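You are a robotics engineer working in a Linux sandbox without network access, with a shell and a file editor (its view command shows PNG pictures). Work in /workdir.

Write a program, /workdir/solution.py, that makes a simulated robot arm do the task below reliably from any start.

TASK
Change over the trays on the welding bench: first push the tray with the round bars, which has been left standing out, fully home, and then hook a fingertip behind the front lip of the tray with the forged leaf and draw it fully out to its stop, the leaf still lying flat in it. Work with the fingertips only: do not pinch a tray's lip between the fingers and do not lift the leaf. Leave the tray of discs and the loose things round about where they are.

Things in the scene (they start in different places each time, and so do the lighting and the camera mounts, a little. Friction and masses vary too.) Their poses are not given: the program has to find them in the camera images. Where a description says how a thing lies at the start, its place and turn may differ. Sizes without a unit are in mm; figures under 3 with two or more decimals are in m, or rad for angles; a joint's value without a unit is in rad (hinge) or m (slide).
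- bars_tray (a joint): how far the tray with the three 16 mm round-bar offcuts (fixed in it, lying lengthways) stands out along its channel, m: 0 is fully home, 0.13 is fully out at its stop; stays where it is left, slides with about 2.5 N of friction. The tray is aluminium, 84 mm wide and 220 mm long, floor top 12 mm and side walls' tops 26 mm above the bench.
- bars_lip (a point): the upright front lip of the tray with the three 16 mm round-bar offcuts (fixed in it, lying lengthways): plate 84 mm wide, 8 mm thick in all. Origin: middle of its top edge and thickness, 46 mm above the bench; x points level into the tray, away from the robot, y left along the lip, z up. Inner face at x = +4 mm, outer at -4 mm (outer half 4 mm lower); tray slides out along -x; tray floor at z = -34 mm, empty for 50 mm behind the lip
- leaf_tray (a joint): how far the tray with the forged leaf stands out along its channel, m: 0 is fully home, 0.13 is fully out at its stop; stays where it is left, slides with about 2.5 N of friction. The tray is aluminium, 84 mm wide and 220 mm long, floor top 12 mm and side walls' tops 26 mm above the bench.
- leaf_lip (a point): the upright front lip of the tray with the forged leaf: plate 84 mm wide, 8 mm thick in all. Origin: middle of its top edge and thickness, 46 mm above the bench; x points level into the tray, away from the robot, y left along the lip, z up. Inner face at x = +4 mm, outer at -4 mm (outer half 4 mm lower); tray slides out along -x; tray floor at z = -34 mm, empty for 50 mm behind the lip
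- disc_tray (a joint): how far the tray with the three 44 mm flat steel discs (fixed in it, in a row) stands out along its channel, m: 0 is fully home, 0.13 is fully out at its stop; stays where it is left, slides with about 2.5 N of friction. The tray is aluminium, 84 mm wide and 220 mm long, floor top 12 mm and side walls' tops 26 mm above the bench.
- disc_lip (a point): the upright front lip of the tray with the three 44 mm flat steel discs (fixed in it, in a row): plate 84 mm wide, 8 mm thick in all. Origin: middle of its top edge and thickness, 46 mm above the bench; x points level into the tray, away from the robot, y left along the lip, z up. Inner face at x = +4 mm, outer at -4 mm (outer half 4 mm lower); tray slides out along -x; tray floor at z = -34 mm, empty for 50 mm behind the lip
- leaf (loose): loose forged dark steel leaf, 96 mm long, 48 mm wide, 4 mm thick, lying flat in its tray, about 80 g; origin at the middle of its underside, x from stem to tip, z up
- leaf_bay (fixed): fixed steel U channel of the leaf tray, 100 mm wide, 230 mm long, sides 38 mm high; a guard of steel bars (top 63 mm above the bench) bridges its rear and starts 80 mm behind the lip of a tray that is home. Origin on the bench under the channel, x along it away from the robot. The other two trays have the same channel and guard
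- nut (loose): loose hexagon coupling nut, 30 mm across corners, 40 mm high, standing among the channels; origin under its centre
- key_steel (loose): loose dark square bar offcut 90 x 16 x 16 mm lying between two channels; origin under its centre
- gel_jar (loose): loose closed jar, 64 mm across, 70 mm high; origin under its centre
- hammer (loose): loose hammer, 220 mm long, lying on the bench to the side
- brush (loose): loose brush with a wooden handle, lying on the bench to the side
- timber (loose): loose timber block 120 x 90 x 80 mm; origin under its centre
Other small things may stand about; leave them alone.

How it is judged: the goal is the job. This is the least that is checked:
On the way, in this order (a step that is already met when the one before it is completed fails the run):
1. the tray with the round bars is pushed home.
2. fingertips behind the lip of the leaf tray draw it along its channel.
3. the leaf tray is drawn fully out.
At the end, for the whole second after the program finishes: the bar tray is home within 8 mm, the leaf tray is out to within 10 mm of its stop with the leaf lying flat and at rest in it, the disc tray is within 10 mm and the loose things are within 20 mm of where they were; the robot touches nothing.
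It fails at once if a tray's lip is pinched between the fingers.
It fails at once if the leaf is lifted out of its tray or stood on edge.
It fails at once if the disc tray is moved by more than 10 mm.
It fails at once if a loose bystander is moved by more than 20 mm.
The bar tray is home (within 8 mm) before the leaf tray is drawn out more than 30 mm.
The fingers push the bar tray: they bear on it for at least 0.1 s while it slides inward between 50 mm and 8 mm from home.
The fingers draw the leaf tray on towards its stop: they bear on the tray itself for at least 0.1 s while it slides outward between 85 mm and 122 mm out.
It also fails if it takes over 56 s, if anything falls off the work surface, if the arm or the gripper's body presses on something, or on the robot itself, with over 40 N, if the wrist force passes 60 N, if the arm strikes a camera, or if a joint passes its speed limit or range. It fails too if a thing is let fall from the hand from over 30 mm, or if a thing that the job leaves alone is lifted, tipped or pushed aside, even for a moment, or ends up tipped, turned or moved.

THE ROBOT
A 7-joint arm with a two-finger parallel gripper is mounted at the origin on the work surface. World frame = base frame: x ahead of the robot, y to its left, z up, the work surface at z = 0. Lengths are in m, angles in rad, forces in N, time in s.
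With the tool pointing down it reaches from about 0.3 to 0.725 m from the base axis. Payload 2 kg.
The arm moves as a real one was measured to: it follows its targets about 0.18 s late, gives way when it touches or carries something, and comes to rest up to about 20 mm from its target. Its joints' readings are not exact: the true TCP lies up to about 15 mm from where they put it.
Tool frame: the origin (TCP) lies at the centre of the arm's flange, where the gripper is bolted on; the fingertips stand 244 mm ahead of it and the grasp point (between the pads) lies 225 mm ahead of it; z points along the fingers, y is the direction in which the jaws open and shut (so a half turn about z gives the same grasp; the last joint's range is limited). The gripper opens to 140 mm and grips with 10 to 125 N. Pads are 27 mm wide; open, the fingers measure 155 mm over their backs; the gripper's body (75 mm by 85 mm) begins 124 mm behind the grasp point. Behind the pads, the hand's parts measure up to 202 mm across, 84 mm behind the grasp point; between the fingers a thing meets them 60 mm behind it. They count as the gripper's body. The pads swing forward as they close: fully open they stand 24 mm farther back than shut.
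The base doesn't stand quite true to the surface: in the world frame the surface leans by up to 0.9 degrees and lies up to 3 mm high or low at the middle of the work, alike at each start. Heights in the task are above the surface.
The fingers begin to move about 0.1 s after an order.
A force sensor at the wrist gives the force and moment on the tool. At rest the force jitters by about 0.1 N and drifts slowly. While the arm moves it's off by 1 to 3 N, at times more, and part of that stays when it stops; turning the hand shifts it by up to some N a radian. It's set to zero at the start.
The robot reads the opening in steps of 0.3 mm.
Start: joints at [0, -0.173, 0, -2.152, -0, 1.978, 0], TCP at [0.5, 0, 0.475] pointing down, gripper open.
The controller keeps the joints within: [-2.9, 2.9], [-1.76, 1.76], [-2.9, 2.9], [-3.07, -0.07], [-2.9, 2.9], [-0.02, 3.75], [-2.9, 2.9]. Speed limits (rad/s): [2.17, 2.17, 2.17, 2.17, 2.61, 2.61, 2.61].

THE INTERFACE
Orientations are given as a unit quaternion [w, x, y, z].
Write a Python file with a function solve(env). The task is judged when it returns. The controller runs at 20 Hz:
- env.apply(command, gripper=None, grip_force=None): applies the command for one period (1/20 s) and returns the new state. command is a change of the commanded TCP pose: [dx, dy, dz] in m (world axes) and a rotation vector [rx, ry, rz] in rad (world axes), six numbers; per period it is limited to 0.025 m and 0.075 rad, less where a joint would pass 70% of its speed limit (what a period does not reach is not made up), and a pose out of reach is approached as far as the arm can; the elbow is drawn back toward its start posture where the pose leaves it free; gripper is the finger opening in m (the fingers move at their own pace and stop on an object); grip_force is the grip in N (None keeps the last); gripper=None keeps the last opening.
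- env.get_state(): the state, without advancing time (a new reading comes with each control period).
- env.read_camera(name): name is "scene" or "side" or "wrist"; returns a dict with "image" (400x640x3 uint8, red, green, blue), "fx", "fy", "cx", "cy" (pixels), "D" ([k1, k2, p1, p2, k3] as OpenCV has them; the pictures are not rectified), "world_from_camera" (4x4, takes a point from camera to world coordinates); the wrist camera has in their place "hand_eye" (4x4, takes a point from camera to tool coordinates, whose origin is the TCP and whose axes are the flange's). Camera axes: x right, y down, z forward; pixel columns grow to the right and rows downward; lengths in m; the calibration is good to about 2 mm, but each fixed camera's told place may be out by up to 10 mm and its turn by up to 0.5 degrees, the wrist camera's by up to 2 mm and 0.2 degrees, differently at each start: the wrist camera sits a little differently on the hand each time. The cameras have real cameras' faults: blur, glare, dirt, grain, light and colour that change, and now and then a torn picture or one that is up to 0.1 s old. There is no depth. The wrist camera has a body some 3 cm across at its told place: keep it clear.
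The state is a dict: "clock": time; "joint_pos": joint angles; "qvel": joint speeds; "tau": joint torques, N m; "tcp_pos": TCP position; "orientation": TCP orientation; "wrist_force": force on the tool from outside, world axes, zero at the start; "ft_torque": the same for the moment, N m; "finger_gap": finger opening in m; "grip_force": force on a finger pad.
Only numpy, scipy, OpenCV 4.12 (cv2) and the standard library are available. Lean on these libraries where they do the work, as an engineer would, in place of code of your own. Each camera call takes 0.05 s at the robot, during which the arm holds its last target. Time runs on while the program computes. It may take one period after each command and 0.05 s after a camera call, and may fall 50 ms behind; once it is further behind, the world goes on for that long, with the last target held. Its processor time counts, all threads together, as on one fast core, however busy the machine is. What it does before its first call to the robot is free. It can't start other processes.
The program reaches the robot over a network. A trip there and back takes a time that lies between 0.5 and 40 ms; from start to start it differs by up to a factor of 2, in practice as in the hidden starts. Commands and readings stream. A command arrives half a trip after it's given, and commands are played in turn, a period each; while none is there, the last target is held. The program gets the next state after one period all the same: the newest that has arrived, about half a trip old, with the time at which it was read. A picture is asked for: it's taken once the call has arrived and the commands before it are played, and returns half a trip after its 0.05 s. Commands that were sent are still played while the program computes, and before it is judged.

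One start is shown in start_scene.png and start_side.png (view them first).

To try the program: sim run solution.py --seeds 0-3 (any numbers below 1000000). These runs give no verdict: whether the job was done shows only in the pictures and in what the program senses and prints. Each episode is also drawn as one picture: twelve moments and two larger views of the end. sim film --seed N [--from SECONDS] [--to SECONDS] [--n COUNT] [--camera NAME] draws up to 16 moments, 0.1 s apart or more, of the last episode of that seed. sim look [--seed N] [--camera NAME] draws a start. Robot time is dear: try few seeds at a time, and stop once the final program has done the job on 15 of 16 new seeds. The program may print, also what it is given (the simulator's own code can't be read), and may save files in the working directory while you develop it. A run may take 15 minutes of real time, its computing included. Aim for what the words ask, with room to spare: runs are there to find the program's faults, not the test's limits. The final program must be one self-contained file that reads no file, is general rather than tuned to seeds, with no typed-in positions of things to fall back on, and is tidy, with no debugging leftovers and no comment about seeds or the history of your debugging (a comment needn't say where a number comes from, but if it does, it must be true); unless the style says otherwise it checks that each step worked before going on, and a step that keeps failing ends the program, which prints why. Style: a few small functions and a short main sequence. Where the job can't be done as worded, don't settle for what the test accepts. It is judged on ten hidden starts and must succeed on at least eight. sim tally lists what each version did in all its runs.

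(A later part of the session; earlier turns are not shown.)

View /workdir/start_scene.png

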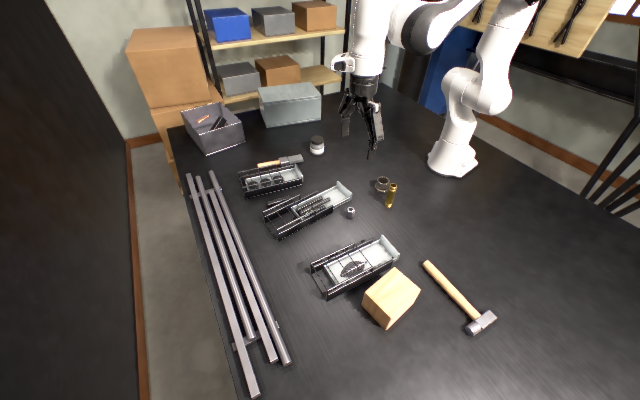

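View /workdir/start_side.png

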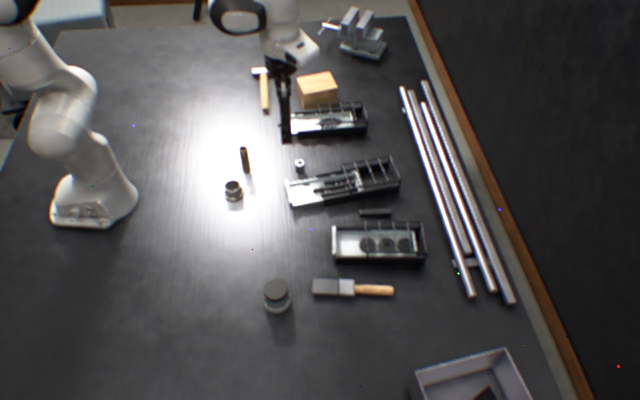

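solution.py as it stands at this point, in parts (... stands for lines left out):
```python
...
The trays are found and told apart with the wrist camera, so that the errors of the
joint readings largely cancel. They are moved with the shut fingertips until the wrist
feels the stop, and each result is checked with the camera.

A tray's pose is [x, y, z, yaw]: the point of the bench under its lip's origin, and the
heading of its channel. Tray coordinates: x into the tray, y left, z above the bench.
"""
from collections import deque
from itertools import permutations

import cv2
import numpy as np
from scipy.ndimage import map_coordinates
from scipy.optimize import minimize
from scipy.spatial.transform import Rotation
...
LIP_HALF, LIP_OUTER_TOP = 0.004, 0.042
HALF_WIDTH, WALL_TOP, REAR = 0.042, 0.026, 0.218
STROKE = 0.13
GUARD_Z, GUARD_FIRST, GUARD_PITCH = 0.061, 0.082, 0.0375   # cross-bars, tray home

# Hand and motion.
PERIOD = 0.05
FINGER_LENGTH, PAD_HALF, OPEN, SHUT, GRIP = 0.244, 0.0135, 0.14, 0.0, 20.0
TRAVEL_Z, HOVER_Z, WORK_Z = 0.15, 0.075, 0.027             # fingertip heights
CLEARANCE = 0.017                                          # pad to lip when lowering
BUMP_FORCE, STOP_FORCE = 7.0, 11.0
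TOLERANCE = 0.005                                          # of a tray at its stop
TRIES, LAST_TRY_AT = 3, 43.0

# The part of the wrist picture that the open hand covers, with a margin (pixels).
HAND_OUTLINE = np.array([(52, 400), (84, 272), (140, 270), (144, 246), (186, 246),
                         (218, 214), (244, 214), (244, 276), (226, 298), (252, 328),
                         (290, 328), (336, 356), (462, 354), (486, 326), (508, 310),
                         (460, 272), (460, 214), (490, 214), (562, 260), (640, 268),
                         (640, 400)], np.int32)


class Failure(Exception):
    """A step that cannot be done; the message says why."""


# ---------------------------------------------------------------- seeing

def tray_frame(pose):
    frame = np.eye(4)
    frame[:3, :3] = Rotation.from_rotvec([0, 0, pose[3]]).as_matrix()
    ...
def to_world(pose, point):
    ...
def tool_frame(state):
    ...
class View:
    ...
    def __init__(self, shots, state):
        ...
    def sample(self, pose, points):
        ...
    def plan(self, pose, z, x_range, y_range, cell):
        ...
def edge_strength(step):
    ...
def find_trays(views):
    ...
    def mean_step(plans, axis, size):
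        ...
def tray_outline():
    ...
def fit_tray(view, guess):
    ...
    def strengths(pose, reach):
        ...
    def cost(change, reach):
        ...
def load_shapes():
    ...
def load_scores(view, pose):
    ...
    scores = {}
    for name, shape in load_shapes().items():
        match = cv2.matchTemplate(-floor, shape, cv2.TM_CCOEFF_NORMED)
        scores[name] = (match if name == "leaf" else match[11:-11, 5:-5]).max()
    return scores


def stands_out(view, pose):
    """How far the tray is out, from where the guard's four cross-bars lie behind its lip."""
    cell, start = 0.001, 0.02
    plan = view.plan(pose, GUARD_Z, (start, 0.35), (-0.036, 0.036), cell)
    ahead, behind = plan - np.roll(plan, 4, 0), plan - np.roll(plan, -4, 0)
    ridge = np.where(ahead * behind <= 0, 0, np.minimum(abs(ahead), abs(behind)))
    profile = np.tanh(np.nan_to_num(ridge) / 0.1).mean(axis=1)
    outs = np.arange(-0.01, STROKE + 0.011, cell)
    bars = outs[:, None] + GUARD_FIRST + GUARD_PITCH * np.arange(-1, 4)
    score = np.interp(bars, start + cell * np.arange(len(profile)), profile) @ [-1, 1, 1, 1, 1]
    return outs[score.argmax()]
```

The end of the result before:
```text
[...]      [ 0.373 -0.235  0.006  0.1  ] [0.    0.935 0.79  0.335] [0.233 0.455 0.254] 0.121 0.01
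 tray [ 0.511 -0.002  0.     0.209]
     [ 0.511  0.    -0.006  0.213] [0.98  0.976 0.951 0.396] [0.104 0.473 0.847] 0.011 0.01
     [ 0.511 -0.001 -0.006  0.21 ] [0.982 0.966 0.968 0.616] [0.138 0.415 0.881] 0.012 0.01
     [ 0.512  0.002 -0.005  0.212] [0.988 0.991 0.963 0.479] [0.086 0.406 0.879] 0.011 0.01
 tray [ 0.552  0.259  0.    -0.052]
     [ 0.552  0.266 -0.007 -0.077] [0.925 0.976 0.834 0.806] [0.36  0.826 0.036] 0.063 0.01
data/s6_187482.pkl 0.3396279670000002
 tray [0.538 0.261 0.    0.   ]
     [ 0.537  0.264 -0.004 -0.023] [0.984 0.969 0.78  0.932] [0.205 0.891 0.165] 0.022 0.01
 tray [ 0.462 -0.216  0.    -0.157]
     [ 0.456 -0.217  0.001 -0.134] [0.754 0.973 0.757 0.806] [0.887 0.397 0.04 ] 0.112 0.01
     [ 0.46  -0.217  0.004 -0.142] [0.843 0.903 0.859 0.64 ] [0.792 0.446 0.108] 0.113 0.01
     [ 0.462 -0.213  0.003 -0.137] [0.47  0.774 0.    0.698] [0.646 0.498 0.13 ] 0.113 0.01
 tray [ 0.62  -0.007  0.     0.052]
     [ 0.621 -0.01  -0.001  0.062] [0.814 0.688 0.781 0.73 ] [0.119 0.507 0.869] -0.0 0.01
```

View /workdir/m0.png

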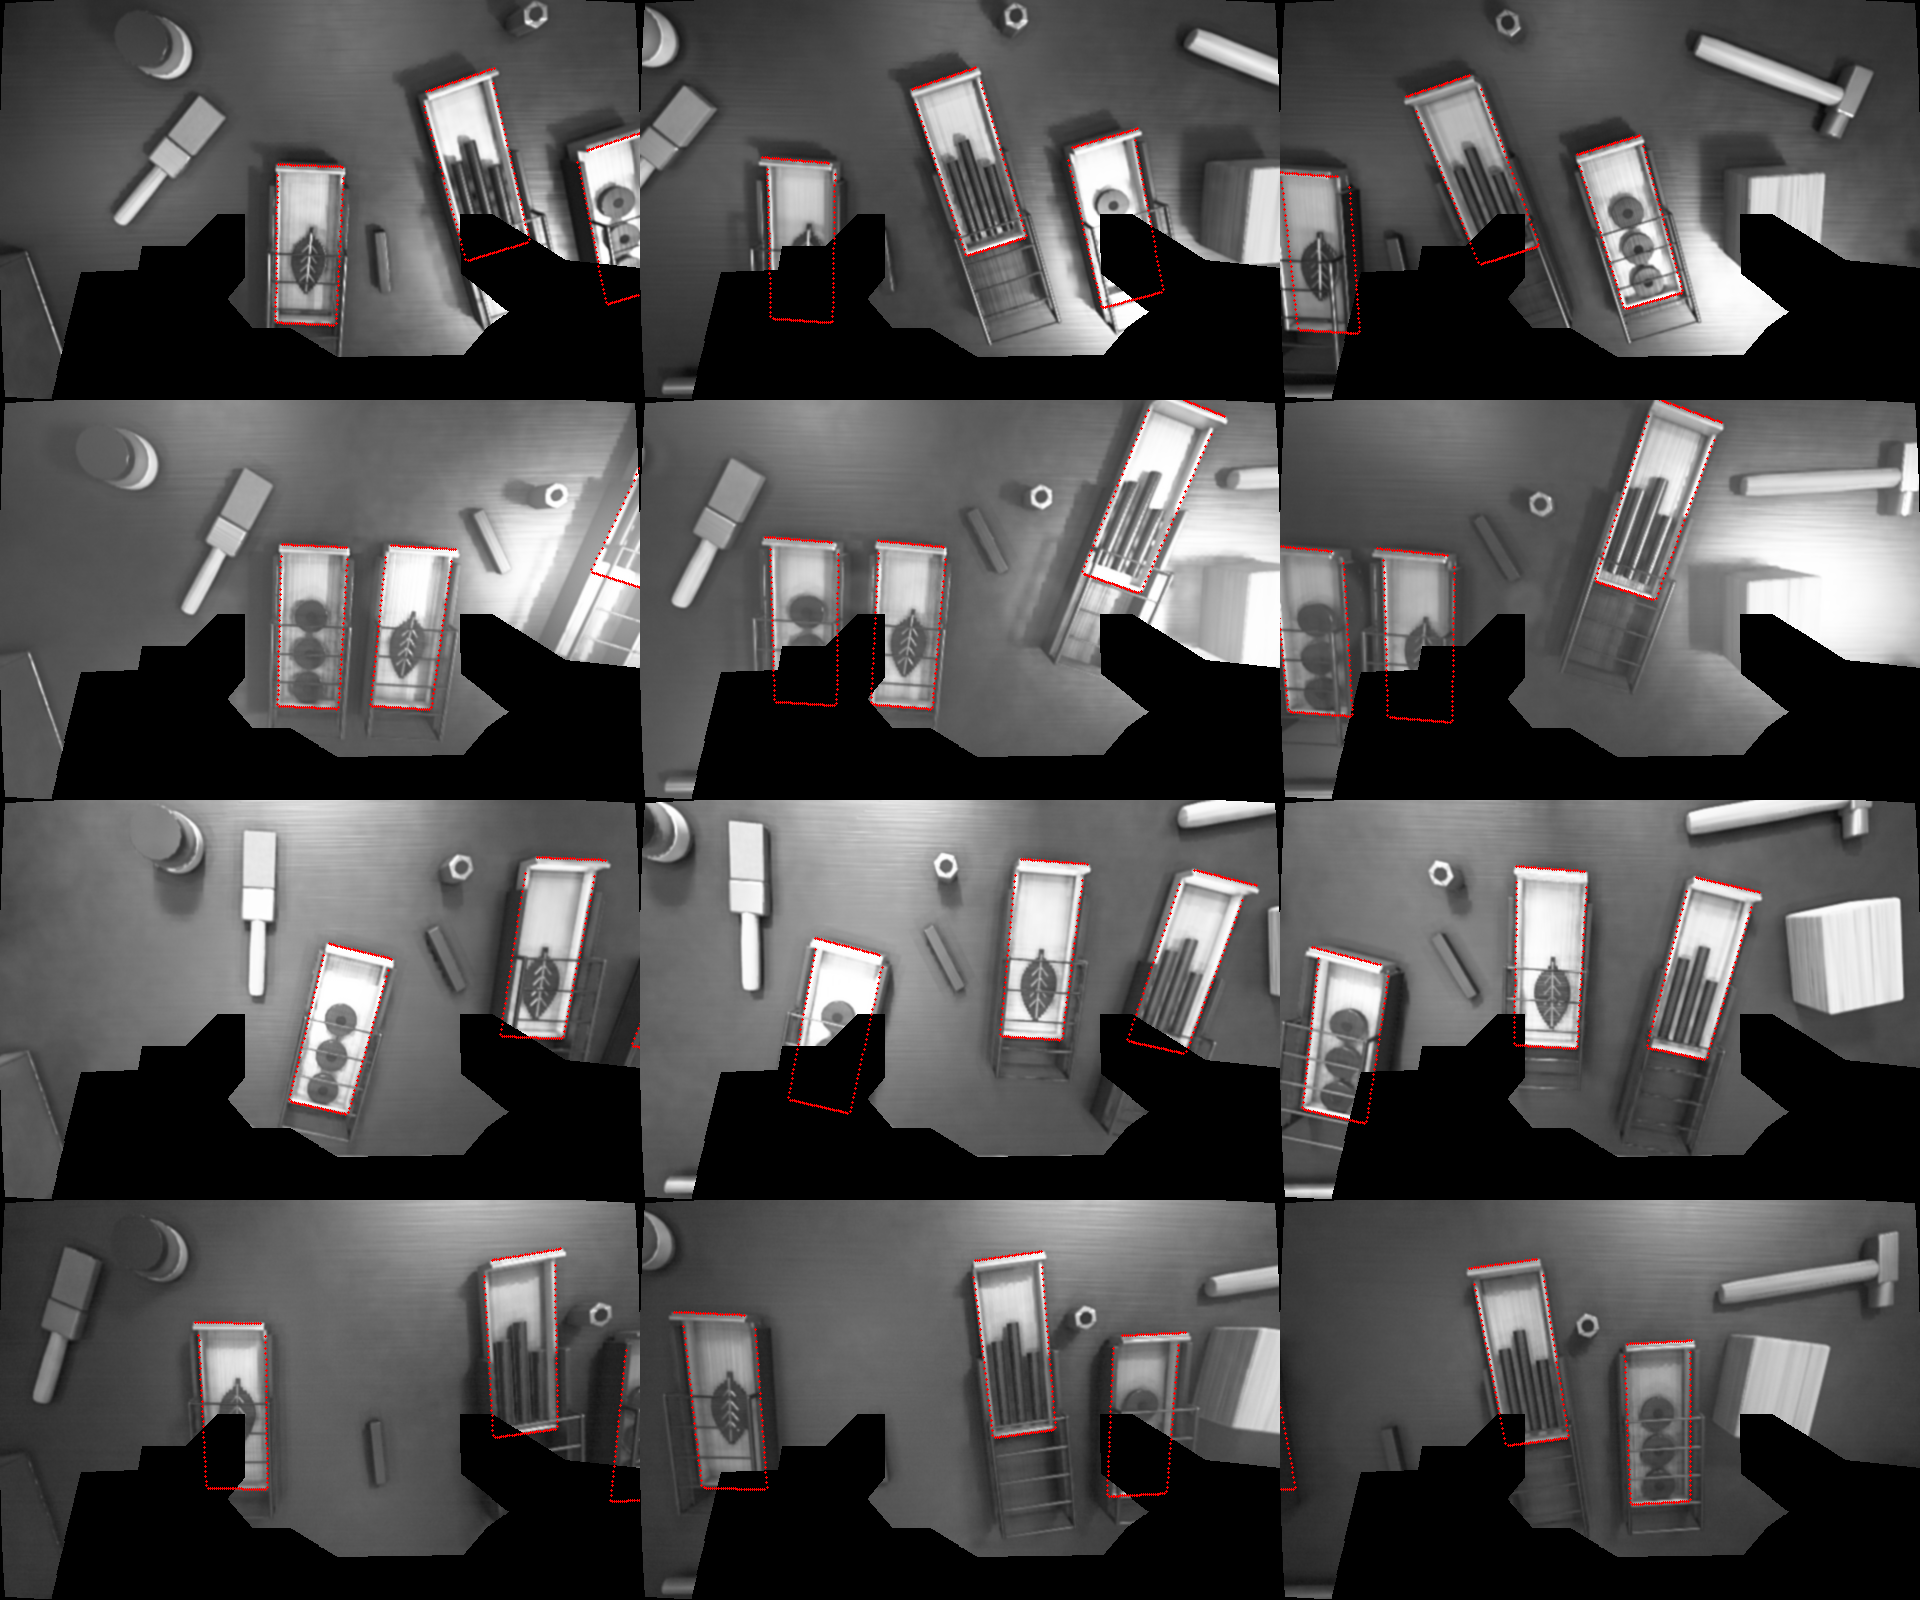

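```bash
cd /workdir; python3 - <<'E'
s=open('solution.py').read()
s=s[:s.index('def stands_out')]
s=s.replace("from collections import deque\n","from collections import namedtuple\n")
s=s.replace("TRAVEL_Z, HOVER_Z, WORK_Z = 0.15, 0.075, 0.027             # fingertip heights","HOVER_Z, WORK_Z = 0.09, 0.027                              # fingertip heights")
s=s.replace('''

class Failure''','''
DOWN = Rotation.from_rotvec([np.pi, 0, 0])
Sighting = namedtuple("Sighting", "view pose")


class Failure''')
s+='''def name_trays(sightings, survey):
    """Share out the names bars, leaf and discs; every view that shows a load has a say."""
    scores = []
    for view, pose in sightings:
        votes = [load_scores(view, pose)]
        votes += [load_scores(v, fit_tray(v, pose)[0]) for v in survey]
        votes = [v for v in votes if v]
        scores.append({name: np.mean([v[name] for v in votes]) for name in votes[0]})
    ranked = sorted((sum(s[name] for s, name in zip(scores, names)), names)
                    for names in permutations(scores[0]))
    if ranked[-1][0] - ranked[-2][0] < 0.1:
        raise Failure("the trays' loads cannot be told apart")
    return dict(zip(ranked[-1][1], sightings))


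def guard_match(sighting, outs):
    """How well the guard's four cross-bars show where they belong for each way out."""
    cell, start = 0.001, 0.02
    plan = sighting.view.plan(sighting.pose, GUARD_Z, (start, 0.35), (-0.036, 0.036), cell)
    plan = cv2.blur(plan, (9, 1)) if np.isfinite(plan).all() else cv2.filter2D(plan, -1, np.ones((1, 9)) / 9)
    ahead, behind = plan - np.roll(plan, 4, 0), plan - np.roll(plan, -4, 0)
    ridge = np.where(ahead * behind <= 0, 0, np.minimum(abs(ahead), abs(behind)))
    profile = np.tanh(np.nan_to_num(ridge) / 0.1).mean(axis=1)
    bars = outs[:, None] + GUARD_FIRST + GUARD_PITCH * np.arange(-1, 4)
    return np.interp(bars, start + cell * np.arange(len(profile)), profile) @ [-1, 1, 1, 1, 1]


def stands_out(before, after):
    """How far a tray is out after a move, from its place under the guard in both views."""
    pushed_in = np.linalg.solve(tray_frame(before.pose), [*after.pose[:3], 1])[0]
    outs = np.arange(-0.01, STROKE + 0.01, 0.001)
    outs = outs[abs(outs + pushed_in - STROKE / 2) < STROKE / 2 + 0.01]
    if not outs.size:
        raise Failure("the tray seems to have moved farther than it can")
    return outs[np.argmax(guard_match(after, outs) + guard_match(before, outs + pushed_in))]


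# ---------------------------------------------------------------- moving

class Arm:
    """Moves the fingertips (the point they reach when shut), trimming out the arm's sag."""

    def __init__(self, env):
        self.env, self.state = env, env.get_state()
        self.goal, self.turn = self.tip(), Rotation.from_matrix(tool_frame(self.state)[:3, :3])
        self.sent = np.array(self.state["tcp_pos"])
        self.trim = np.zeros(3)
        self.opening = OPEN

    def tip(self):
        return (tool_frame(self.state) @ [0, 0, FINGER_LENGTH, 1])[:3]

    def step(self, goal, turn, trim_axes=np.zeros((3, 3))):
        self.trim = np.clip(self.trim + 0.12 * trim_axes @ (self.goal - self.tip()), -0.025, 0.025)
        tcp = goal + self.trim - turn.apply([0, 0, FINGER_LENGTH])
        command = [*(tcp - self.sent), *(turn * self.turn.inv()).as_rotvec()]
        self.state = self.env.apply(command, gripper=self.opening, grip_force=GRIP)
        self.goal, self.turn, self.sent = goal, turn, tcp

    def move(self, goal, turn=None, speed=0.22):
        """A smooth straight move through free space."""
        start, first = self.goal, self.turn
        rotation = np.zeros(3) if turn is None else (turn * first.inv()).as_rotvec()
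        seconds = max(np.linalg.norm(goal - start) / speed, np.linalg.norm(rotation) / 0.6, 0.4)
        for t in np.linspace(0, 1, int(seconds / PERIOD) + 2)[1:]:
            share = t * t * (3 - 2 * t)
            self.step(start + share * (goal - start), Rotation.from_rotvec(share * rotation) * first)

    def rest(self):
        """Wait until the arm has caught up and is still."""
        for i in range(16):
            self.step(self.goal, self.turn)
            if i >= 6 and np.abs(self.state["qvel"]).max() < 0.012:
                break

    def home_in(self):
        """Trim until the fingertips are at their goal."""
        for i in range(30):
            self.step(self.goal, self.turn, np.eye(3) * (i >= 4))
            if i >= 4 and np.linalg.norm(self.goal - self.tip()) < 0.002:
                break
        if np.linalg.norm(self.goal - self.tip()) > 0.008:
            raise Failure("the fingertips do not reach their place")

    def feel(self, way, distance, speed, limit):
        """Move along a unit vector, holding the line. True if stopped by over limit N."""
        start, zero = self.goal, np.array(self.state["wrist_force"])
        forces = deque(maxlen=2)
        for t in np.arange(PERIOD, distance / speed + 5 * PERIOD, PERIOD):
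            self.step(start + way * min(speed * t, distance), self.turn, np.eye(3) - np.outer(way, way))
            forces.append(zero - self.state["wrist_force"])
            force = np.mean(forces, axis=0)
            if force @ way > limit or np.linalg.norm(force) > 2 * limit:
                return True
        return False

    def look(self):
        self.rest()
        shots = [self.env.read_camera("wrist") for _ in range(3)]
        self.state = self.env.get_state()
        return View(shots, self.state)


# ---------------------------------------------------------------- the job

def survey(arm):
    """Pictures of the bench from the start pose and from a loop over the working area."""
    views = [arm.look()]
    for x, y in ((0.53, -0.19), (0.63, -0.19), (0.63, 0.01), (0.63, 0.21), (0.53, 0.21)):
        arm.move(np.array([x, y, 0.27]), DOWN)
        views.append(arm.look())
    return views


def inspect(arm, guess):
    """Measure a tray from above its lip, leaning to either side if glare hides an edge."""
    for lean in (0, 0.28, -0.28):
        swing = Rotation.from_euler("xz", [lean, guess[3]])
        arm.move(guess[:3] + swing.apply([0.12, 0.015, 0.18]),
                 swing * Rotation.from_rotvec([0, -0.17, 0]) * DOWN)
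        view = arm.look()
        pose, edges = fit_tray(view, guess)
        if edges.min() > 0.3 and edges.mean() > 0.55:
            return Sighting(view, pose)
    raise Failure(f"no tray can be made out at {guess[:2].round(3)}")


def slide(arm, pose, sense):
    """Lower the shut fingertips by the lip and take the tray in (+1) or out (-1) to its stop.

    Returns the pose at which the tray should now stand.
    """
    up, way = np.array([0, 0, 1.0]), sense * tray_frame(pose)[:3, 0]
    reach = LIP_HALF + PAD_HALF
    arm.opening = SHUT
    arm.move(pose[:3] - way * (reach + CLEARANCE) + up * HOVER_Z,
             Rotation.from_rotvec(up * pose[3]) * DOWN, speed=0.15)
    arm.home_in()
    if arm.state["finger_gap"] > 0.005:
        raise Failure("the fingers do not shut")
    travel = 0.0
    if not arm.feel(-up, HOVER_Z - WORK_Z, 0.06, BUMP_FORCE):
        arm.home_in()
        arm.feel(way, CLEARANCE + STROKE + 0.04, 0.045, STOP_FORCE)
        travel = max(0.0, (arm.tip() - pose[:3]) @ way + reach)
        arm.move(arm.goal + way * ((arm.tip() - arm.goal) @ way - CLEARANCE), speed=0.06)
        arm.rest()
    arm.move(arm.goal + up * (HOVER_Z - WORK_Z + 0.02), speed=0.15)
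    arm.opening = OPEN
    return pose + [*(way * travel), 0]


def take_to_stop(arm, name, first, target):
    """Slide a tray until the camera shows it at the target (0: home, STROKE: fully out)."""
    latest = first
    for _ in range(TRIES):
        if arm.state["clock"] > LAST_TRY_AT:
            raise Failure(f"no time is left to move the {name} tray")
        latest = inspect(arm, slide(arm, latest.pose, -1 if target else 1))
        out = stands_out(first, latest)
        print(f"The {name} tray stands {out * 1000:.0f} mm out.")
        if abs(out - target) < TOLERANCE:
            return latest
    raise Failure(f"the {name} tray does not reach its stop")


def solve(env):
    arm = Arm(env)
    try:
        views = survey(arm)
        guesses = sorted(find_trays(views), key=lambda pose: -pose[1])
        if len(guesses) < 3:
            raise Failure(f"only {len(guesses)} of the three trays were found")
        trays = name_trays([inspect(arm, guess) for guess in guesses], views)
        take_to_stop(arm, "bar", trays["bars"], 0.0)
        take_to_stop(arm, "leaf", trays["leaf"], STROKE)
        print("Done.")
    except Failure as failure:
        arm.move(np.array([*arm.goal[:2], max(arm.goal[2], 2 * HOVER_Z)]))
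        arm.rest()
        print(f"Stopped: {failure}.")
'''
s=s.replace("import namedtuple","import deque, namedtuple")
s=s.replace("    plan = cv2.blur(plan, (9, 1)) if np.isfinite(plan).all() else cv2.filter2D(plan, -1, np.ones((1, 9)) / 9)\n","    plan = cv2.filter2D(plan, -1, np.ones((1, 9)) / 9)\n")
open('solution.py','w').write(s)
E
cat > devtail.py <<'E'


# ---- development logging
import pickle, os
np.set_printoptions(precision=4, suppress=True, linewidth=200)
LOG = dict(views=[], trace=[], fits=[])
_vi, _step, _feel, _inspect, _solve, _name = View.__init__, Arm.step, Arm.feel, inspect, solve, name_trays
def vi(self, shots, state):
    LOG['views'].append((shots, state)); self.idx = len(LOG['views']) - 1; _vi(self, shots, state)
def step(self, *a):
    _step(self, *a); LOG['trace'].append([self.state['clock'], *self.goal, *self.tip(), *self.state['wrist_force'], *self.trim, self.state['finger_gap']])
def feel(self, way, *a):
    p = self.tip(); r = _feel(self, way, *a)
    print('  feel t=%.1f' % self.state['clock'], r, 'moved %.4f' % ((self.tip() - p) @ way), 'err', self.tip() - self.goal, 'F', np.round(self.state['wrist_force'], 1)); return r
def inspect(arm, guess):
    n = len(LOG['views']); r = _inspect(arm, guess); LOG['fits'].append((r.view.idx, guess, r.pose))
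    print('  inspect t=%.1f' % arm.state['clock'], len(LOG['views']) - n, r.pose, 'd', r.pose - guess, fit_tray(r.view, guess)[1].round(2), {k: round(float(v), 2) for k, v in (load_scores(*r) or {}).items()}); return r
def solve(env):
    try: _solve(env)
    finally:
        f = '/workdir/runs/r%03d_%d.pkl' % (len(os.listdir('/workdir/runs')), np.random.randint(1000)); print(f); pickle.dump(LOG, open(f, 'wb'))
View.__init__, Arm.step, Arm.feel = vi, step, feel
E
mkdir -p runs; cat solution.py devtail.py > dev.py; sim run dev.py --seeds 0
```

```text
seed 0: ran (39.92 s, 0.94 s of it while the program computed)
  peaks (forces smoothed over 0.04 s; joint_speed as a share of its limit): {'wrist_N': 17.69, 'joint_speed': 0.49}
  printed:
      inspect t=11.5 1 [ 0.6007  0.1533 -0.0001 -0.0856] d [ 0.0013 -0.0009 -0.0001  0.0191] [0.78 0.6  0.73 0.73] {'bars': 0.05, 'leaf': 0.4, 'discs': 0.94}
      inspect t=13.1 1 [ 0.5336 -0.0115 -0.0018  0.0215] d [-0.0014  0.0005 -0.0018  0.0215] [0.79 0.94 0.84 0.61] {'bars': 0.16, 'leaf': 0.86, 'discs': 0.11}
      inspect t=15.4 1 [ 0.4925 -0.2519  0.0002 -0.3318] d [-0.0056  0.0046  0.0002 -0.0177] [0.77 0.94 0.9  0.76] {'bars': 0.78, 'leaf': 0.47, 'discs': 0.1}
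      feel t=19.3 False moved 0.0554 err [-0.0013 -0.0005  0.0079] F [-0.5 -0.1 -0.7]
      feel t=22.8 True moved 0.0786 err [-0.0367  0.0114  0.0008] F [-11.4   2.9   6.1]
      inspect t=26.3 1 [ 0.5513 -0.2736  0.0007 -0.3303] d [ 0.0006 -0.0016  0.0006  0.0016] [0.8  0.95 0.87 0.66] {'bars': 0.82, 'leaf': 0.46, 'discs': 0.04}
    The bar tray stands -2 mm out.
      feel t=30.6 False moved 0.0560 err [-0.0011  0.0004  0.0075] F [-0.5 -0.  -0.7]
      feel t=35.4 True moved 0.1270 err [0.0436 0.0009 0.0013] F [12.4  0.4 -8.6]
      inspect t=38.5 1 [ 0.4251 -0.0137 -0.0022  0.0311] d [ 0.0019  0.0002 -0.0005  0.0096] [0.83 0.95 0.94 0.72] {'bars': 0.11, 'leaf': 0.85, 'discs': 0.14}
    The leaf tray stands 128 mm out.
    Done.
    /workdir/runs/r000_143.pkl
seed 0 drawn, picture: /workdir/pics/film_8_0.png
1 run
```

View /workdir/pics/film_8_0.png

```bash
cd /workdir; python3 -c "
import pickle,numpy as np
np.set_printoptions(precision=1,suppress=True,linewidth=200)
T=np.array(pickle.load(open('runs/r000_143.pkl','rb'))['trace'])
for r in T[(T[:,0]>17)&(T[:,0]<37)][::3]: print('%.2f'%r[0],r[1:4]*1e3,r[4:7]*1e3,r[7:10],r[10:13]*1e3,round(r[13],3))"; sim film --seed 0 --from 19 --to 36.5 --n 12 --camera wrist
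```

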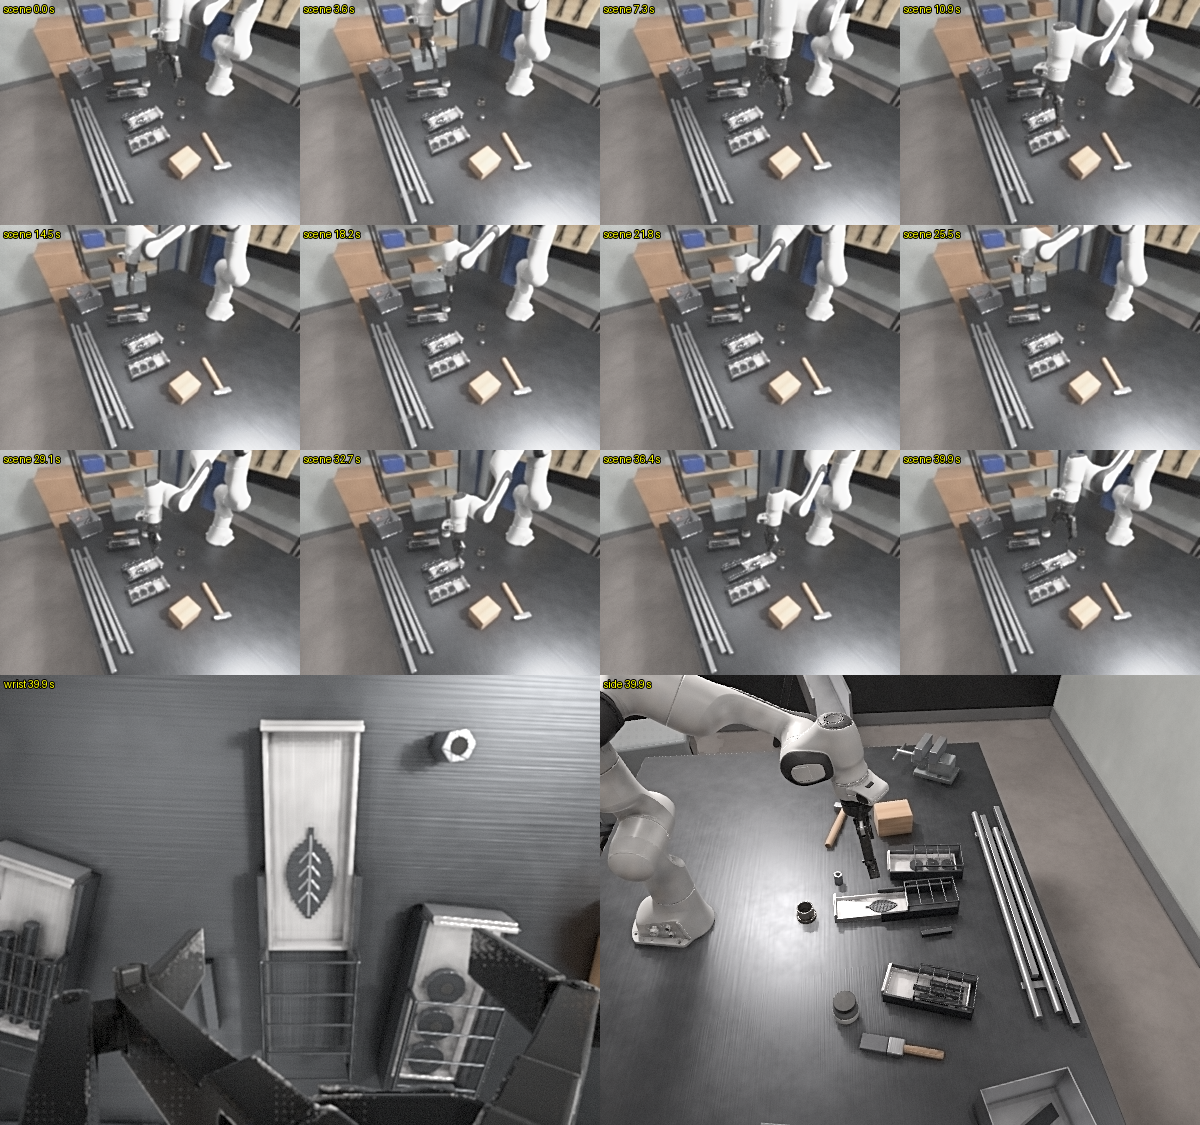

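```text
17.02 [ 459.9 -240.6   90.2] [ 477.3 -243.    91. ] [-0.6 -0.1  0.2] [0. 0. 0.] 0.0
17.17 [ 459.9 -240.6   90.2] [ 465.7 -239.2   85. ] [-0.4  0.4  0. ] [0. 0. 0.] 0.0
17.32 [ 459.9 -240.6   90.2] [ 463.  -237.7   84.3] [ 0.  -0.  -0.2] [-0.9 -0.6  1.4] 0.0
17.47 [ 459.9 -240.6   90.2] [ 463.4 -237.8   85.6] [ 0.4 -0.2 -0.4] [-2.1 -1.7  3.4] 0.0
17.62 [ 459.9 -240.6   90.2] [ 463.5 -239.2   87.4] [ 0.4  0.4 -0.3] [-3.4 -2.5  4.8] 0.0
17.77 [ 459.9 -240.6   90.2] [ 463.  -240.9   89. ] [-0.1  0.1 -0.2] [-4.6 -2.8  5.6] 0.0
17.92 [ 459.9 -240.6   90.2] [ 462.1 -241.7   90.1] [ 0.4  0.3 -0.1] [-5.6 -2.6  5.9] 0.0
18.07 [ 459.9 -240.6   87.2] [ 461.  -241.6   90.6] [0.3 0.3 0.2] [-6.3 -2.3  5.9] 0.0
18.22 [ 459.9 -240.6   78.2] [ 459.6 -240.7   89.9] [ 0.1 -0.9  0.2] [-6.6 -2.   5.9] 0.0
18.37 [ 459.9 -240.6   69.2] [ 456.8 -239.1   85.7] [ 0.5 -0.3  1. ] [-6.1 -2.2  5.9] 0.0
18.52 [ 459.9 -240.6   60.2] [ 454.6 -237.9   79.6] [-0.4  0.  -0. ] [-4.7 -2.9  5.9] 0.0
18.67 [ 459.9 -240.6   51.2] [ 454.3 -238.    71.8] [ 0.1 -0.3 -0.5] [-2.7 -3.9  5.9] 0.0
18.82 [ 459.9 -240.6   42.2] [ 455.5 -239.    62.7] [0.1 1.4 0.3] [-0.8 -4.8  5.9] 0.0
18.97 [ 459.9 -240.6   33.2] [ 456.8 -240.1   52.9] [ 0.2  0.2 -0.6] [ 0.6 -5.2  5.9] 0.0
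19.12 [ 459.9 -240.6   27.2] [ 457.9 -240.8   43.4] [-0.4 -0.3  0.7] [ 1.5 -5.3  5.9] 0.0
19.27 [ 459.9 -240.6   27.2] [ 458.6 -241.1   35.1] [-0.5 -0.1 -0.7] [ 2.1 -5.2  5.9] 0.0
19.42 [ 459.9 -240.6   27.2] [ 458.5 -240.7   31.6] [ 0.2 -0.1 -0.5] [ 2.1 -5.2  5.9] 0.0
19.57 [ 459.9 -240.6   27.2] [ 458.8 -240.5   31.6] [ 0.4 -0.1  0. ] [ 2.4 -5.2  4.8] 0.0
19.72 [ 459.9 -240.6   27.2] [ 459.  -240.5   31.7] [0.2 0.  0.2] [ 2.8 -5.3  3.2] 0.0
19.87 [ 459.9 -240.6   27.2] [ 459.4 -240.5   31.6] [ 0.1 -0.3  0. ] [ 3.1 -5.3  1.6] 0.0
20.02 [ 459.9 -240.6   27.2] [ 459.7 -240.5   30.7] [ 0.2  0.1 -0.2] [ 3.2 -5.4  0.1] 0.0
20.17 [ 459.9 -240.6   27.2] [ 459.9 -240.5   28.9] [ 0.3 -0.3  0.2] [ 3.3 -5.4 -1. ] 0.0
20.32 [ 466.3 -242.8   27.2] [ 460.  -240.5   27.3] [ 0.4 -0.  -0. ] [ 3.3 -5.5 -1.4] 0.0
20.47 [ 472.7 -245.    27.2] [ 461.1 -240.6   26.2] [-0.3 -0.  -0.1] [ 3.2 -5.6 -1.3] 0.0
20.62 [ 479.  -247.2   27.2] [ 466.4 -242.2   26.4] [ 0.6  0.  -0.4] [ 3.2 -5.7 -1. ] 0.0
20.77 [ 485.4 -249.4   27.2] [ 474.  -245.2   26.7] [-0.6  0.1 -0.4] [ 3.1 -5.9 -0.8] 0.0
20.92 [ 491.8 -251.6   27.2] [ 479.  -247.1   26.6] [-2.8  0.8  1.5] [ 3.1 -6.  -0.6] 0.0
21.07 [ 498.2 -253.8   27.2] [ 483.4 -248.7   26.7] [-2.2  0.8  1.8] [ 3.1 -6.  -0.4] 0.0
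21.22 [ 504.6 -256.    27.2] [ 489.1 -250.8   26.7] [-1.6  0.7  2.1] [ 3.1 -6.  -0.2] 0.0
21.37 [ 510.9 -258.2   27.2] [ 495.3 -253.1   26.8] [-2.6  1.1  1.9] [ 3.1 -6.  -0.1] 0.0
21.52 [ 517.3 -260.4   27.2] [ 501.7 -255.4   26.9] [-2.8  1.   1.4] [ 3.1 -5.9  0.1] 0.0
21.67 [ 523.7 -262.6   27.2] [ 508.  -257.7   27. ] [-2.4  1.6  1.2] [ 3.2 -5.8  0.1] 0.0
21.82 [ 530.1 -264.8   27.2] [ 514.3 -260.    27.1] [-1.6  1.3  1.6] [ 3.2 -5.6  0.2] 0.0
21.97 [ 536.5 -267.    27.2] [ 520.6 -262.2   27.1] [-2.9  1.3  1.8] [ 3.3 -5.4  0.2] -0.0
22.12 [ 542.9 -269.2   27.2] [ 527.  -264.5   27.2] [-2.1  0.5  1.5] [ 3.4 -5.2  0.2] -0.0
22.27 [ 549.2 -271.4   27.2] [ 533.3 -266.8   27.3] [-2.5  0.9  2.2] [ 3.4 -5.   0.2] -0.0
22.42 [ 555.6 -273.6   27.2] [ 533.9 -267.1   27.5] [-6.7  1.5  3.8] [ 3.5 -4.7  0.1] -0.0
22.57 [ 562.  -275.8   27.2] [ 533.8 -267.2   27.7] [-8.7  2.   4.9] [ 3.7 -4.4 -0. ] -0.0
22.72 [ 568.4 -278.    27.2] [ 533.8 -267.3   27.9] [-10.6   2.6   5.5] [ 3.8 -4.  -0.2] -0.0
22.87 [ 568.9 -278.2   27.2] [ 533.8 -267.5   28.1] [-12.2   4.    6.5] [ 3.8 -3.9 -0.3] -0.0
23.02 [ 561.5 -275.7   27.2] [ 533.6 -267.5   28.2] [-12.4   3.3   7.4] [ 3.8 -3.9 -0.3] -0.0
23.17 [ 550.5 -271.9   27.2] [ 533.5 -267.5   28.2] [-11.8   3.4   7.7] [ 3.8 -3.9 -0.3] -0.0
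23.32 [ 538.2 -267.6   27.2] [ 533.2 -267.4   28. ] [-7.9  2.7  8.2] [ 3.8 -3.9 -0.3] -0.0
23.47 [ 527.1 -263.8   27.2] [ 533.1 -267.3   27.7] [-4.1  1.1  5. ] [ 3.8 -3.9 -0.3] -0.0
23.62 [ 519.7 -261.3   27.2] [ 533.1 -267.1   25.1] [0.5 0.1 0.2] [ 3.8 -3.9 -0.3] -0.0
23.77 [ 518.1 -260.7   27.2] [ 529.9 -265.9   20.6] [-0.   0.9  0.4] [ 3.8 -3.9 -0.3] -0.0
23.92 [ 518.1 -260.7   27.2] [ 525.9 -264.4   19.4] [ 0.2 -0.2 -0.5] [ 3.8 -3.9 -0.3] -0.0
24.07 [ 518.1 -260.7   27.2] [ 524.9 -264.    20.6] [-0.   0.3 -0.5] [ 3.8 -3.9 -0.3] -0.0
24.22 [ 518.1 -260.7   28.8] [ 525.  -263.9   21.4] [0.5 0.1 0.2] [ 3.8 -3.9 -0.3] -0.0
24.37 [ 518.1 -260.7   48.7] [ 525.3 -263.9   21.8] [ 0.1  0.  -0.5] [ 3.8 -3.9 -0.3] -0.0
24.52 [ 518.1 -260.7   78.9] [ 528.1 -265.2   29.8] [ 0.  -1.5 -0.7] [ 3.8 -3.9 -0.3] -0.0
24.67 [ 518.1 -260.7  104. ] [ 527.5 -264.4   53.1] [-0.9  0.9 -0.5] [ 3.8 -3.9 -0.3] -0.0
24.82 [ 519.8 -261.1  110.9] [ 526.7 -263.4   85.4] [-0.7 -0.2 -0.3] [ 3.8 -3.9 -0.3] -0.0
24.97 [ 541.7 -266.4  121.1] [ 527.2 -263.2  106.8] [-1.2  0.4  1.2] [ 3.8 -3.9 -0.3] 0.016
25.12 [ 579.5 -275.4  138.6] [ 536.7 -265.5  115.8] [-1.3  0.  -1.3] [ 3.8 -3.9 -0.3] 0.054
25.27 [ 621.3 -285.4  158. ] [ 563.  -272.3  130.7] [-0.5 -1.8  0.2] [ 3.8 -3.9 -0.3] 0.091
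25.42 [ 655.1 -293.5  173.7] [ 601.  -282.3  151.1] [-0.7  1.6 -0. ] [ 3.8 -3.9 -0.3] 0.129
25.57 [ 669.1 -296.9  180.2] [ 637.8 -291.8  168.8] [ 1.7 -0.6 -0. ] [ 3.8 -3.9 -0.3] 0.14
25.72 [ 669.1 -296.9  180.2] [ 661.6 -297.8  177.1] [0.2 0.3 0.7] [ 3.8 -3.9 -0.3] 0.14
25.87 [ 669.1 -296.9  180.2] [ 669.2 -300.3  176.5] [ 0.7 -0.4 -0.1] [ 3.8 -3.9 -0.3] 0.14
26.02 [ 669.1 -296.9  180.2] [ 670.4 -300.9  175.3] [0.3 0.  0.2] [ 3.8 -3.9 -0.3] 0.14
26.40 [ 668.4 -295.1  179.6] [ 670.8 -301.   176.2] [ 0.2 -0.   0. ] [ 3.8 -3.9 -0.3] 0.14
26.55 [ 665.3 -286.2  176.7] [ 670.7 -300.7  176.1] [ 0.2 -0.3 -0.4] [ 3.8 -3.9 -0.3] 0.111
26.70 [ 659.9 -270.8  171.8] [ 671.4 -296.6  175.6] [-0.1 -0.   0. ] [ 3.8 -3.9 -0.3] 0.074
26.85 [ 652.6 -250.3  165.2] [ 672.2 -284.7  170.8] [-1.3 -0.5 -0.1] [ 3.8 -3.9 -0.3] 0.037
27.00 [ 643.9 -225.6  157.3] [ 668.2 -264.4  161.4] [-0.8 -1.3  0.6] [ 3.8 -3.9 -0.3] 0.001
27.15 [ 634.2 -198.1  148.4] [ 660.4 -238.7  153.1] [ 0.7 -1.1  0. ] [ 3.8 -3.9 -0.3] 0.0
27.30 [ 623.8 -168.8  139. ] [ 651.5 -210.5  145.7] [ 1.1 -0.4 -1.6] [ 3.8 -3.9 -0.3] 0.0
27.45 [ 613.3 -138.9  129.4] [ 641.1 -180.6  137. ] [0.6 0.2 1.3] [ 3.8 -3.9 -0.3] 0.0
27.60 [ 602.9 -109.6  120. ] [ 629.8 -149.7  127.4] [-0.1  0.7  0.9] [ 3.8 -3.9 -0.3] 0.0
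27.75 [593.2 -82.  111.1] [ 618.4 -119.1  117.6] [-0.3  0.2  1.1] [ 3.8 -3.9 -0.3] 0.0
27.90 [584.5 -57.4 103.2] [607.3 -90.2 108.4] [ 1.5 -1.2 -0.6] [ 3.8 -3.9 -0.3] 0.0
28.05 [577.2 -36.8  96.6] [597.1 -64.  100. ] [0.1 0.5 1.2] [ 3.8 -3.9 -0.3] 0.0
28.20 [571.8 -21.5  91.7] [588.2 -41.8  92.9] [-0.9  0.7 -0.3] [ 3.8 -3.9 -0.3] 0.0
28.35 [568.7 -12.6  88.8] [581.2 -24.7  87.4] [-0.4  1.3 -0.5] [ 3.8 -3.9 -0.3] 0.0
28.50 [568.1 -10.8  88.2] [576.6 -13.9  83.7] [-1.   0.1 -0.1] [ 3.8 -3.9 -0.3] 0.0
28.65 [568.1 -10.8  88.2] [574.6  -9.7  82.3] [0.2 0.5 0. ] [ 3.8 -3.9 -0.3] 0.0
28.80 [568.1 -10.8  88.2] [574.4  -9.6  82.4] [0.2 0.2 0.1] [ 1.5 -4.3  1.8] 0.0
28.95 [568.1 -10.8  88.2] [573.9 -10.6  83.4] [0.1 0.4 0.1] [-0.7 -4.7  3.8] 0.0
29.10 [568.1 -10.8  88.2] [572.6 -11.7  85.4] [0.4 0.2 0.2] [-2.7 -4.6  5.3] 0.0
29.25 [568.1 -10.8  88.2] [570.9 -12.2  87.4] [-0.3 -0.  -0. ] [-4.1 -4.2  6.1] 0.0
29.40 [568.1 -10.8  88.2] [569.2 -12.2  88.8] [-0.4 -0.   0.2] [-4.9 -3.7  6.2] 0.0
29.55 [568.1 -10.8  79.2] [567.6 -12.   89.1] [-0.   0.5  0. ] [-5.2 -3.2  6.2] 0.0
29.70 [568.1 -10.8  70.2] [565.4 -11.8  85.9] [ 0.6  0.1 -0.5] [-4.7 -2.8  6.2] 0.0
29.85 [568.1 -10.8  61.2] [562.9 -11.5  80. ] [ 0.1  0.7 -0.4] [-3.5 -2.4  6.2] 0.0
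30.00 [568.1 -10.8  52.2] [562.  -11.1  72.5] [-0.3  0.3 -0.6] [-1.5 -2.2  6.2] 0.0
30.15 [568.1 -10.8  43.2] [563.1 -10.7  63.5] [-0.7  0.   0.6] [ 0.6 -2.1  6.2] 0.0
30.30 [568.1 -10.8  34.2] [564.7 -10.4  53.7] [ 0.8  0.1 -0.3] [ 2.2 -2.2  6.2] 0.0
30.45 [568.1 -10.8  25.2] [565.9 -10.3  44.1] [-0.2 -0.  -0.4] [ 3.3 -2.3  6.2] 0.0
30.60 [568.1 -10.8  25.2] [566.9 -10.3  35.2] [ 0.2 -0.1 -0.3] [ 3.9 -2.5  6.2] 0.0
30.75 [568.1 -10.8  25.2] [566.8 -10.5  29.9] [-0.7  0.5 -0.3] [ 4.  -2.6  6.2] 0.0
30.90 [568.1 -10.8  25.2] [566.9 -10.8  29.4] [-0.1  0.   0.2] [ 4.2 -2.6  5.7] 0.0
31.05 [568.1 -10.8  25.2] [567.  -10.9  29.4] [-0.1  0.2  0. ] [ 4.6 -2.5  4.2] 0.0
31.20 [568.1 -10.8  25.2] [567.2 -11.1  29.4] [-0.   0.1  0.3] [ 5.  -2.5  2.7] 0.0
31.35 [568.1 -10.8  25.2] [567.5 -11.2  29. ] [0.1 0.1 0.2] [ 5.2 -2.3  1.2] 0.0
31.50 [568.1 -10.8  25.2] [567.6 -11.2  27.6] [-0.3  0.3  0.3] [ 5.4 -2.2 -0. ] 0.0
31.65 [563.6 -10.9  25.2] [567.7 -11.2  25.9] [-0.   0.2  0.1] [ 5.5 -2.  -0.7] 0.0
31.80 [556.8 -11.   25.2] [567.4 -11.3  24.9] [0.1 0.1 0.4] [ 5.5 -1.9 -0.8] 0.0
31.95 [550.1 -11.2  25.2] [565.4 -11.4  22.7] [-0.4  0.1 -0. ] [ 5.5 -1.7 -0.4] 0.0
32.10 [543.3 -11.3  25.2] [561.2 -11.6  18.9] [-0.   0.3 -0.3] [ 5.5 -1.5  0.9] 0.0
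32.25 [536.6 -11.5  25.2] [555.3 -11.8  17.6] [ 0.5  0.3 -1. ] [ 5.5 -1.2  3.5] 0.0
32.40 [529.8 -11.6  25.2] [549.  -12.   19.9] [ 3.1  0.5 -1.9] [ 5.5 -0.9  6. ] -0.0
32.55 [523.1 -11.7  25.2] [547.4 -11.9  22.7] [ 2.8  0.2 -2.6] [ 5.4 -0.7  7.5] 0.0
32.70 [516.3 -11.9  25.2] [542.3 -12.   23.7] [ 3.3  0.5 -2.5] [ 5.4 -0.4  8.3] 0.0
32.85 [509.6 -12.   25.2] [535.7 -12.1  24.5] [ 2.7 -0.1 -3.2] [ 5.4 -0.2  8.8] 0.0
33.00 [502.8 -12.2  25.2] [528.9 -12.2  25.2] [ 2.3  0.  -2.7] [5.4 0.  8.9] 0.0
33.15 [496.1 -12.3  25.2] [521.9 -12.4  25.6] [ 3.8  0.6 -3.2] [5.4 0.2 8.9] 0.0
33.30 [489.3 -12.5  25.2] [515.  -12.5  25.8] [ 3.3  0.8 -2.6] [5.4 0.4 8.7] 0.0
33.45 [482.6 -12.6  25.2] [508.1 -12.7  25.7] [ 2.6  0.9 -2.7] [5.4 0.7 8.5] 0.0
33.60 [475.8 -12.8  25.2] [501.3 -12.8  25.6] [ 3.4  0.1 -3. ] [5.4 0.9 8.4] 0.0
33.75 [469.1 -12.9  25.2] [494.4 -12.9  25.6] [ 3.2 -0.1 -3.5] [5.4 1.1 8.2] 0.0
33.90 [462.3 -13.   25.2] [487.5 -13.1  25.5] [ 3.3 -0.3 -2.4] [5.4 1.3 8.1] 0.0
34.05 [455.6 -13.2  25.2] [480.6 -13.2  25.4] [ 3.1  0.1 -2.7] [5.4 1.5 8. ] 0.0
34.20 [448.8 -13.3  25.2] [473.6 -13.4  25.4] [ 2.9 -0.3 -3.5] [5.4 1.7 8. ] 0.0
34.35 [442.1 -13.5  25.2] [466.7 -13.5  25.3] [ 3.3  0.  -3. ] [5.4 1.9 7.9] 0.0
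34.50 [435.3 -13.6  25.2] [459.7 -13.6  25.2] [ 3.1  0.2 -2.9] [5.4 2.1 7.9] 0.0
34.65 [428.6 -13.8  25.2] [452.7 -13.8  25.2] [ 2.8  0.1 -2.5] [5.4 2.3 7.9] 0.0
34.80 [421.8 -13.9  25.2] [446.  -13.9  25.5] [ 2.8  0.5 -3.1] [5.4 2.5 7.9] 0.0
34.95 [415.1 -14.1  25.2] [440.8 -13.9  26.1] [ 5.   0.  -4.8] [5.4 2.6 7.8] 0.0
35.10 [408.3 -14.2  25.2] [440.7 -13.8  26.3] [ 8.4  0.  -6.4] [5.4 2.8 7.4] 0.0
35.25 [401.6 -14.4  25.2] [440.7 -13.6  26.4] [10.3  0.1 -7.6] [5.4 2.8 7. ] 0.0
35.40 [397.5 -14.4  25.2] [440.7 -13.5  26.5] [13.1  0.5 -9.9] [5.4 2.8 6.7] 0.0
35.55 [402.8 -14.3  25.2] [440.8 -13.4  26.7] [ 14.1   0.3 -10.6] [5.4 2.8 6.7] 0.0
35.70 [412.8 -14.1  25.2] [440.8 -13.4  26.7] [ 13.2   0.2 -10.1] [5.4 2.8 6.7] 0.0
35.85 [425.2 -13.8  25.2] [441.1 -13.4  26.8] [ 11.    0.  -11.2] [5.4 2.8 6.7] 0.0
36.00 [438.  -13.6  25.2] [441.4 -13.4  27. ] [ 4.9 -0.2 -5.1] [5.4 2.8 6.7] 0.0
36.15 [449.  -13.3  25.2] [441.5 -13.3  29. ] [-0.8  0.1 -0.2] [5.4 2.8 6.7] 0.0
36.30 [456.1 -13.2  25.2] [446.8 -12.9  32.3] [-0.  -0.3 -0. ] [5.4 2.8 6.7] 0.0
36.45 [457.7 -13.1  25.2] [455.1 -12.5  33.2] [-0.2 -0.2 -0.1] [5.4 2.8 6.7] 0.0
36.60 [457.7 -13.1  25.2] [459.6 -12.4  31.7] [ 0.4  0.6 -0.1] [5.4 2.8 6.7] 0.0
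36.75 [457.7 -13.1  25.2] [460.5 -12.4  30.3] [-0.2  0.1 -0.3] [5.4 2.8 6.7] 0.0
36.90 [457.7 -13.1  31.4] [460.5 -12.4  30.1] [-0.1  0.1  0.2] [5.4 2.8 6.7] 0.0
picture: /workdir/pics/part_0_0.png
```

View /workdir/pics/part_0_0.png

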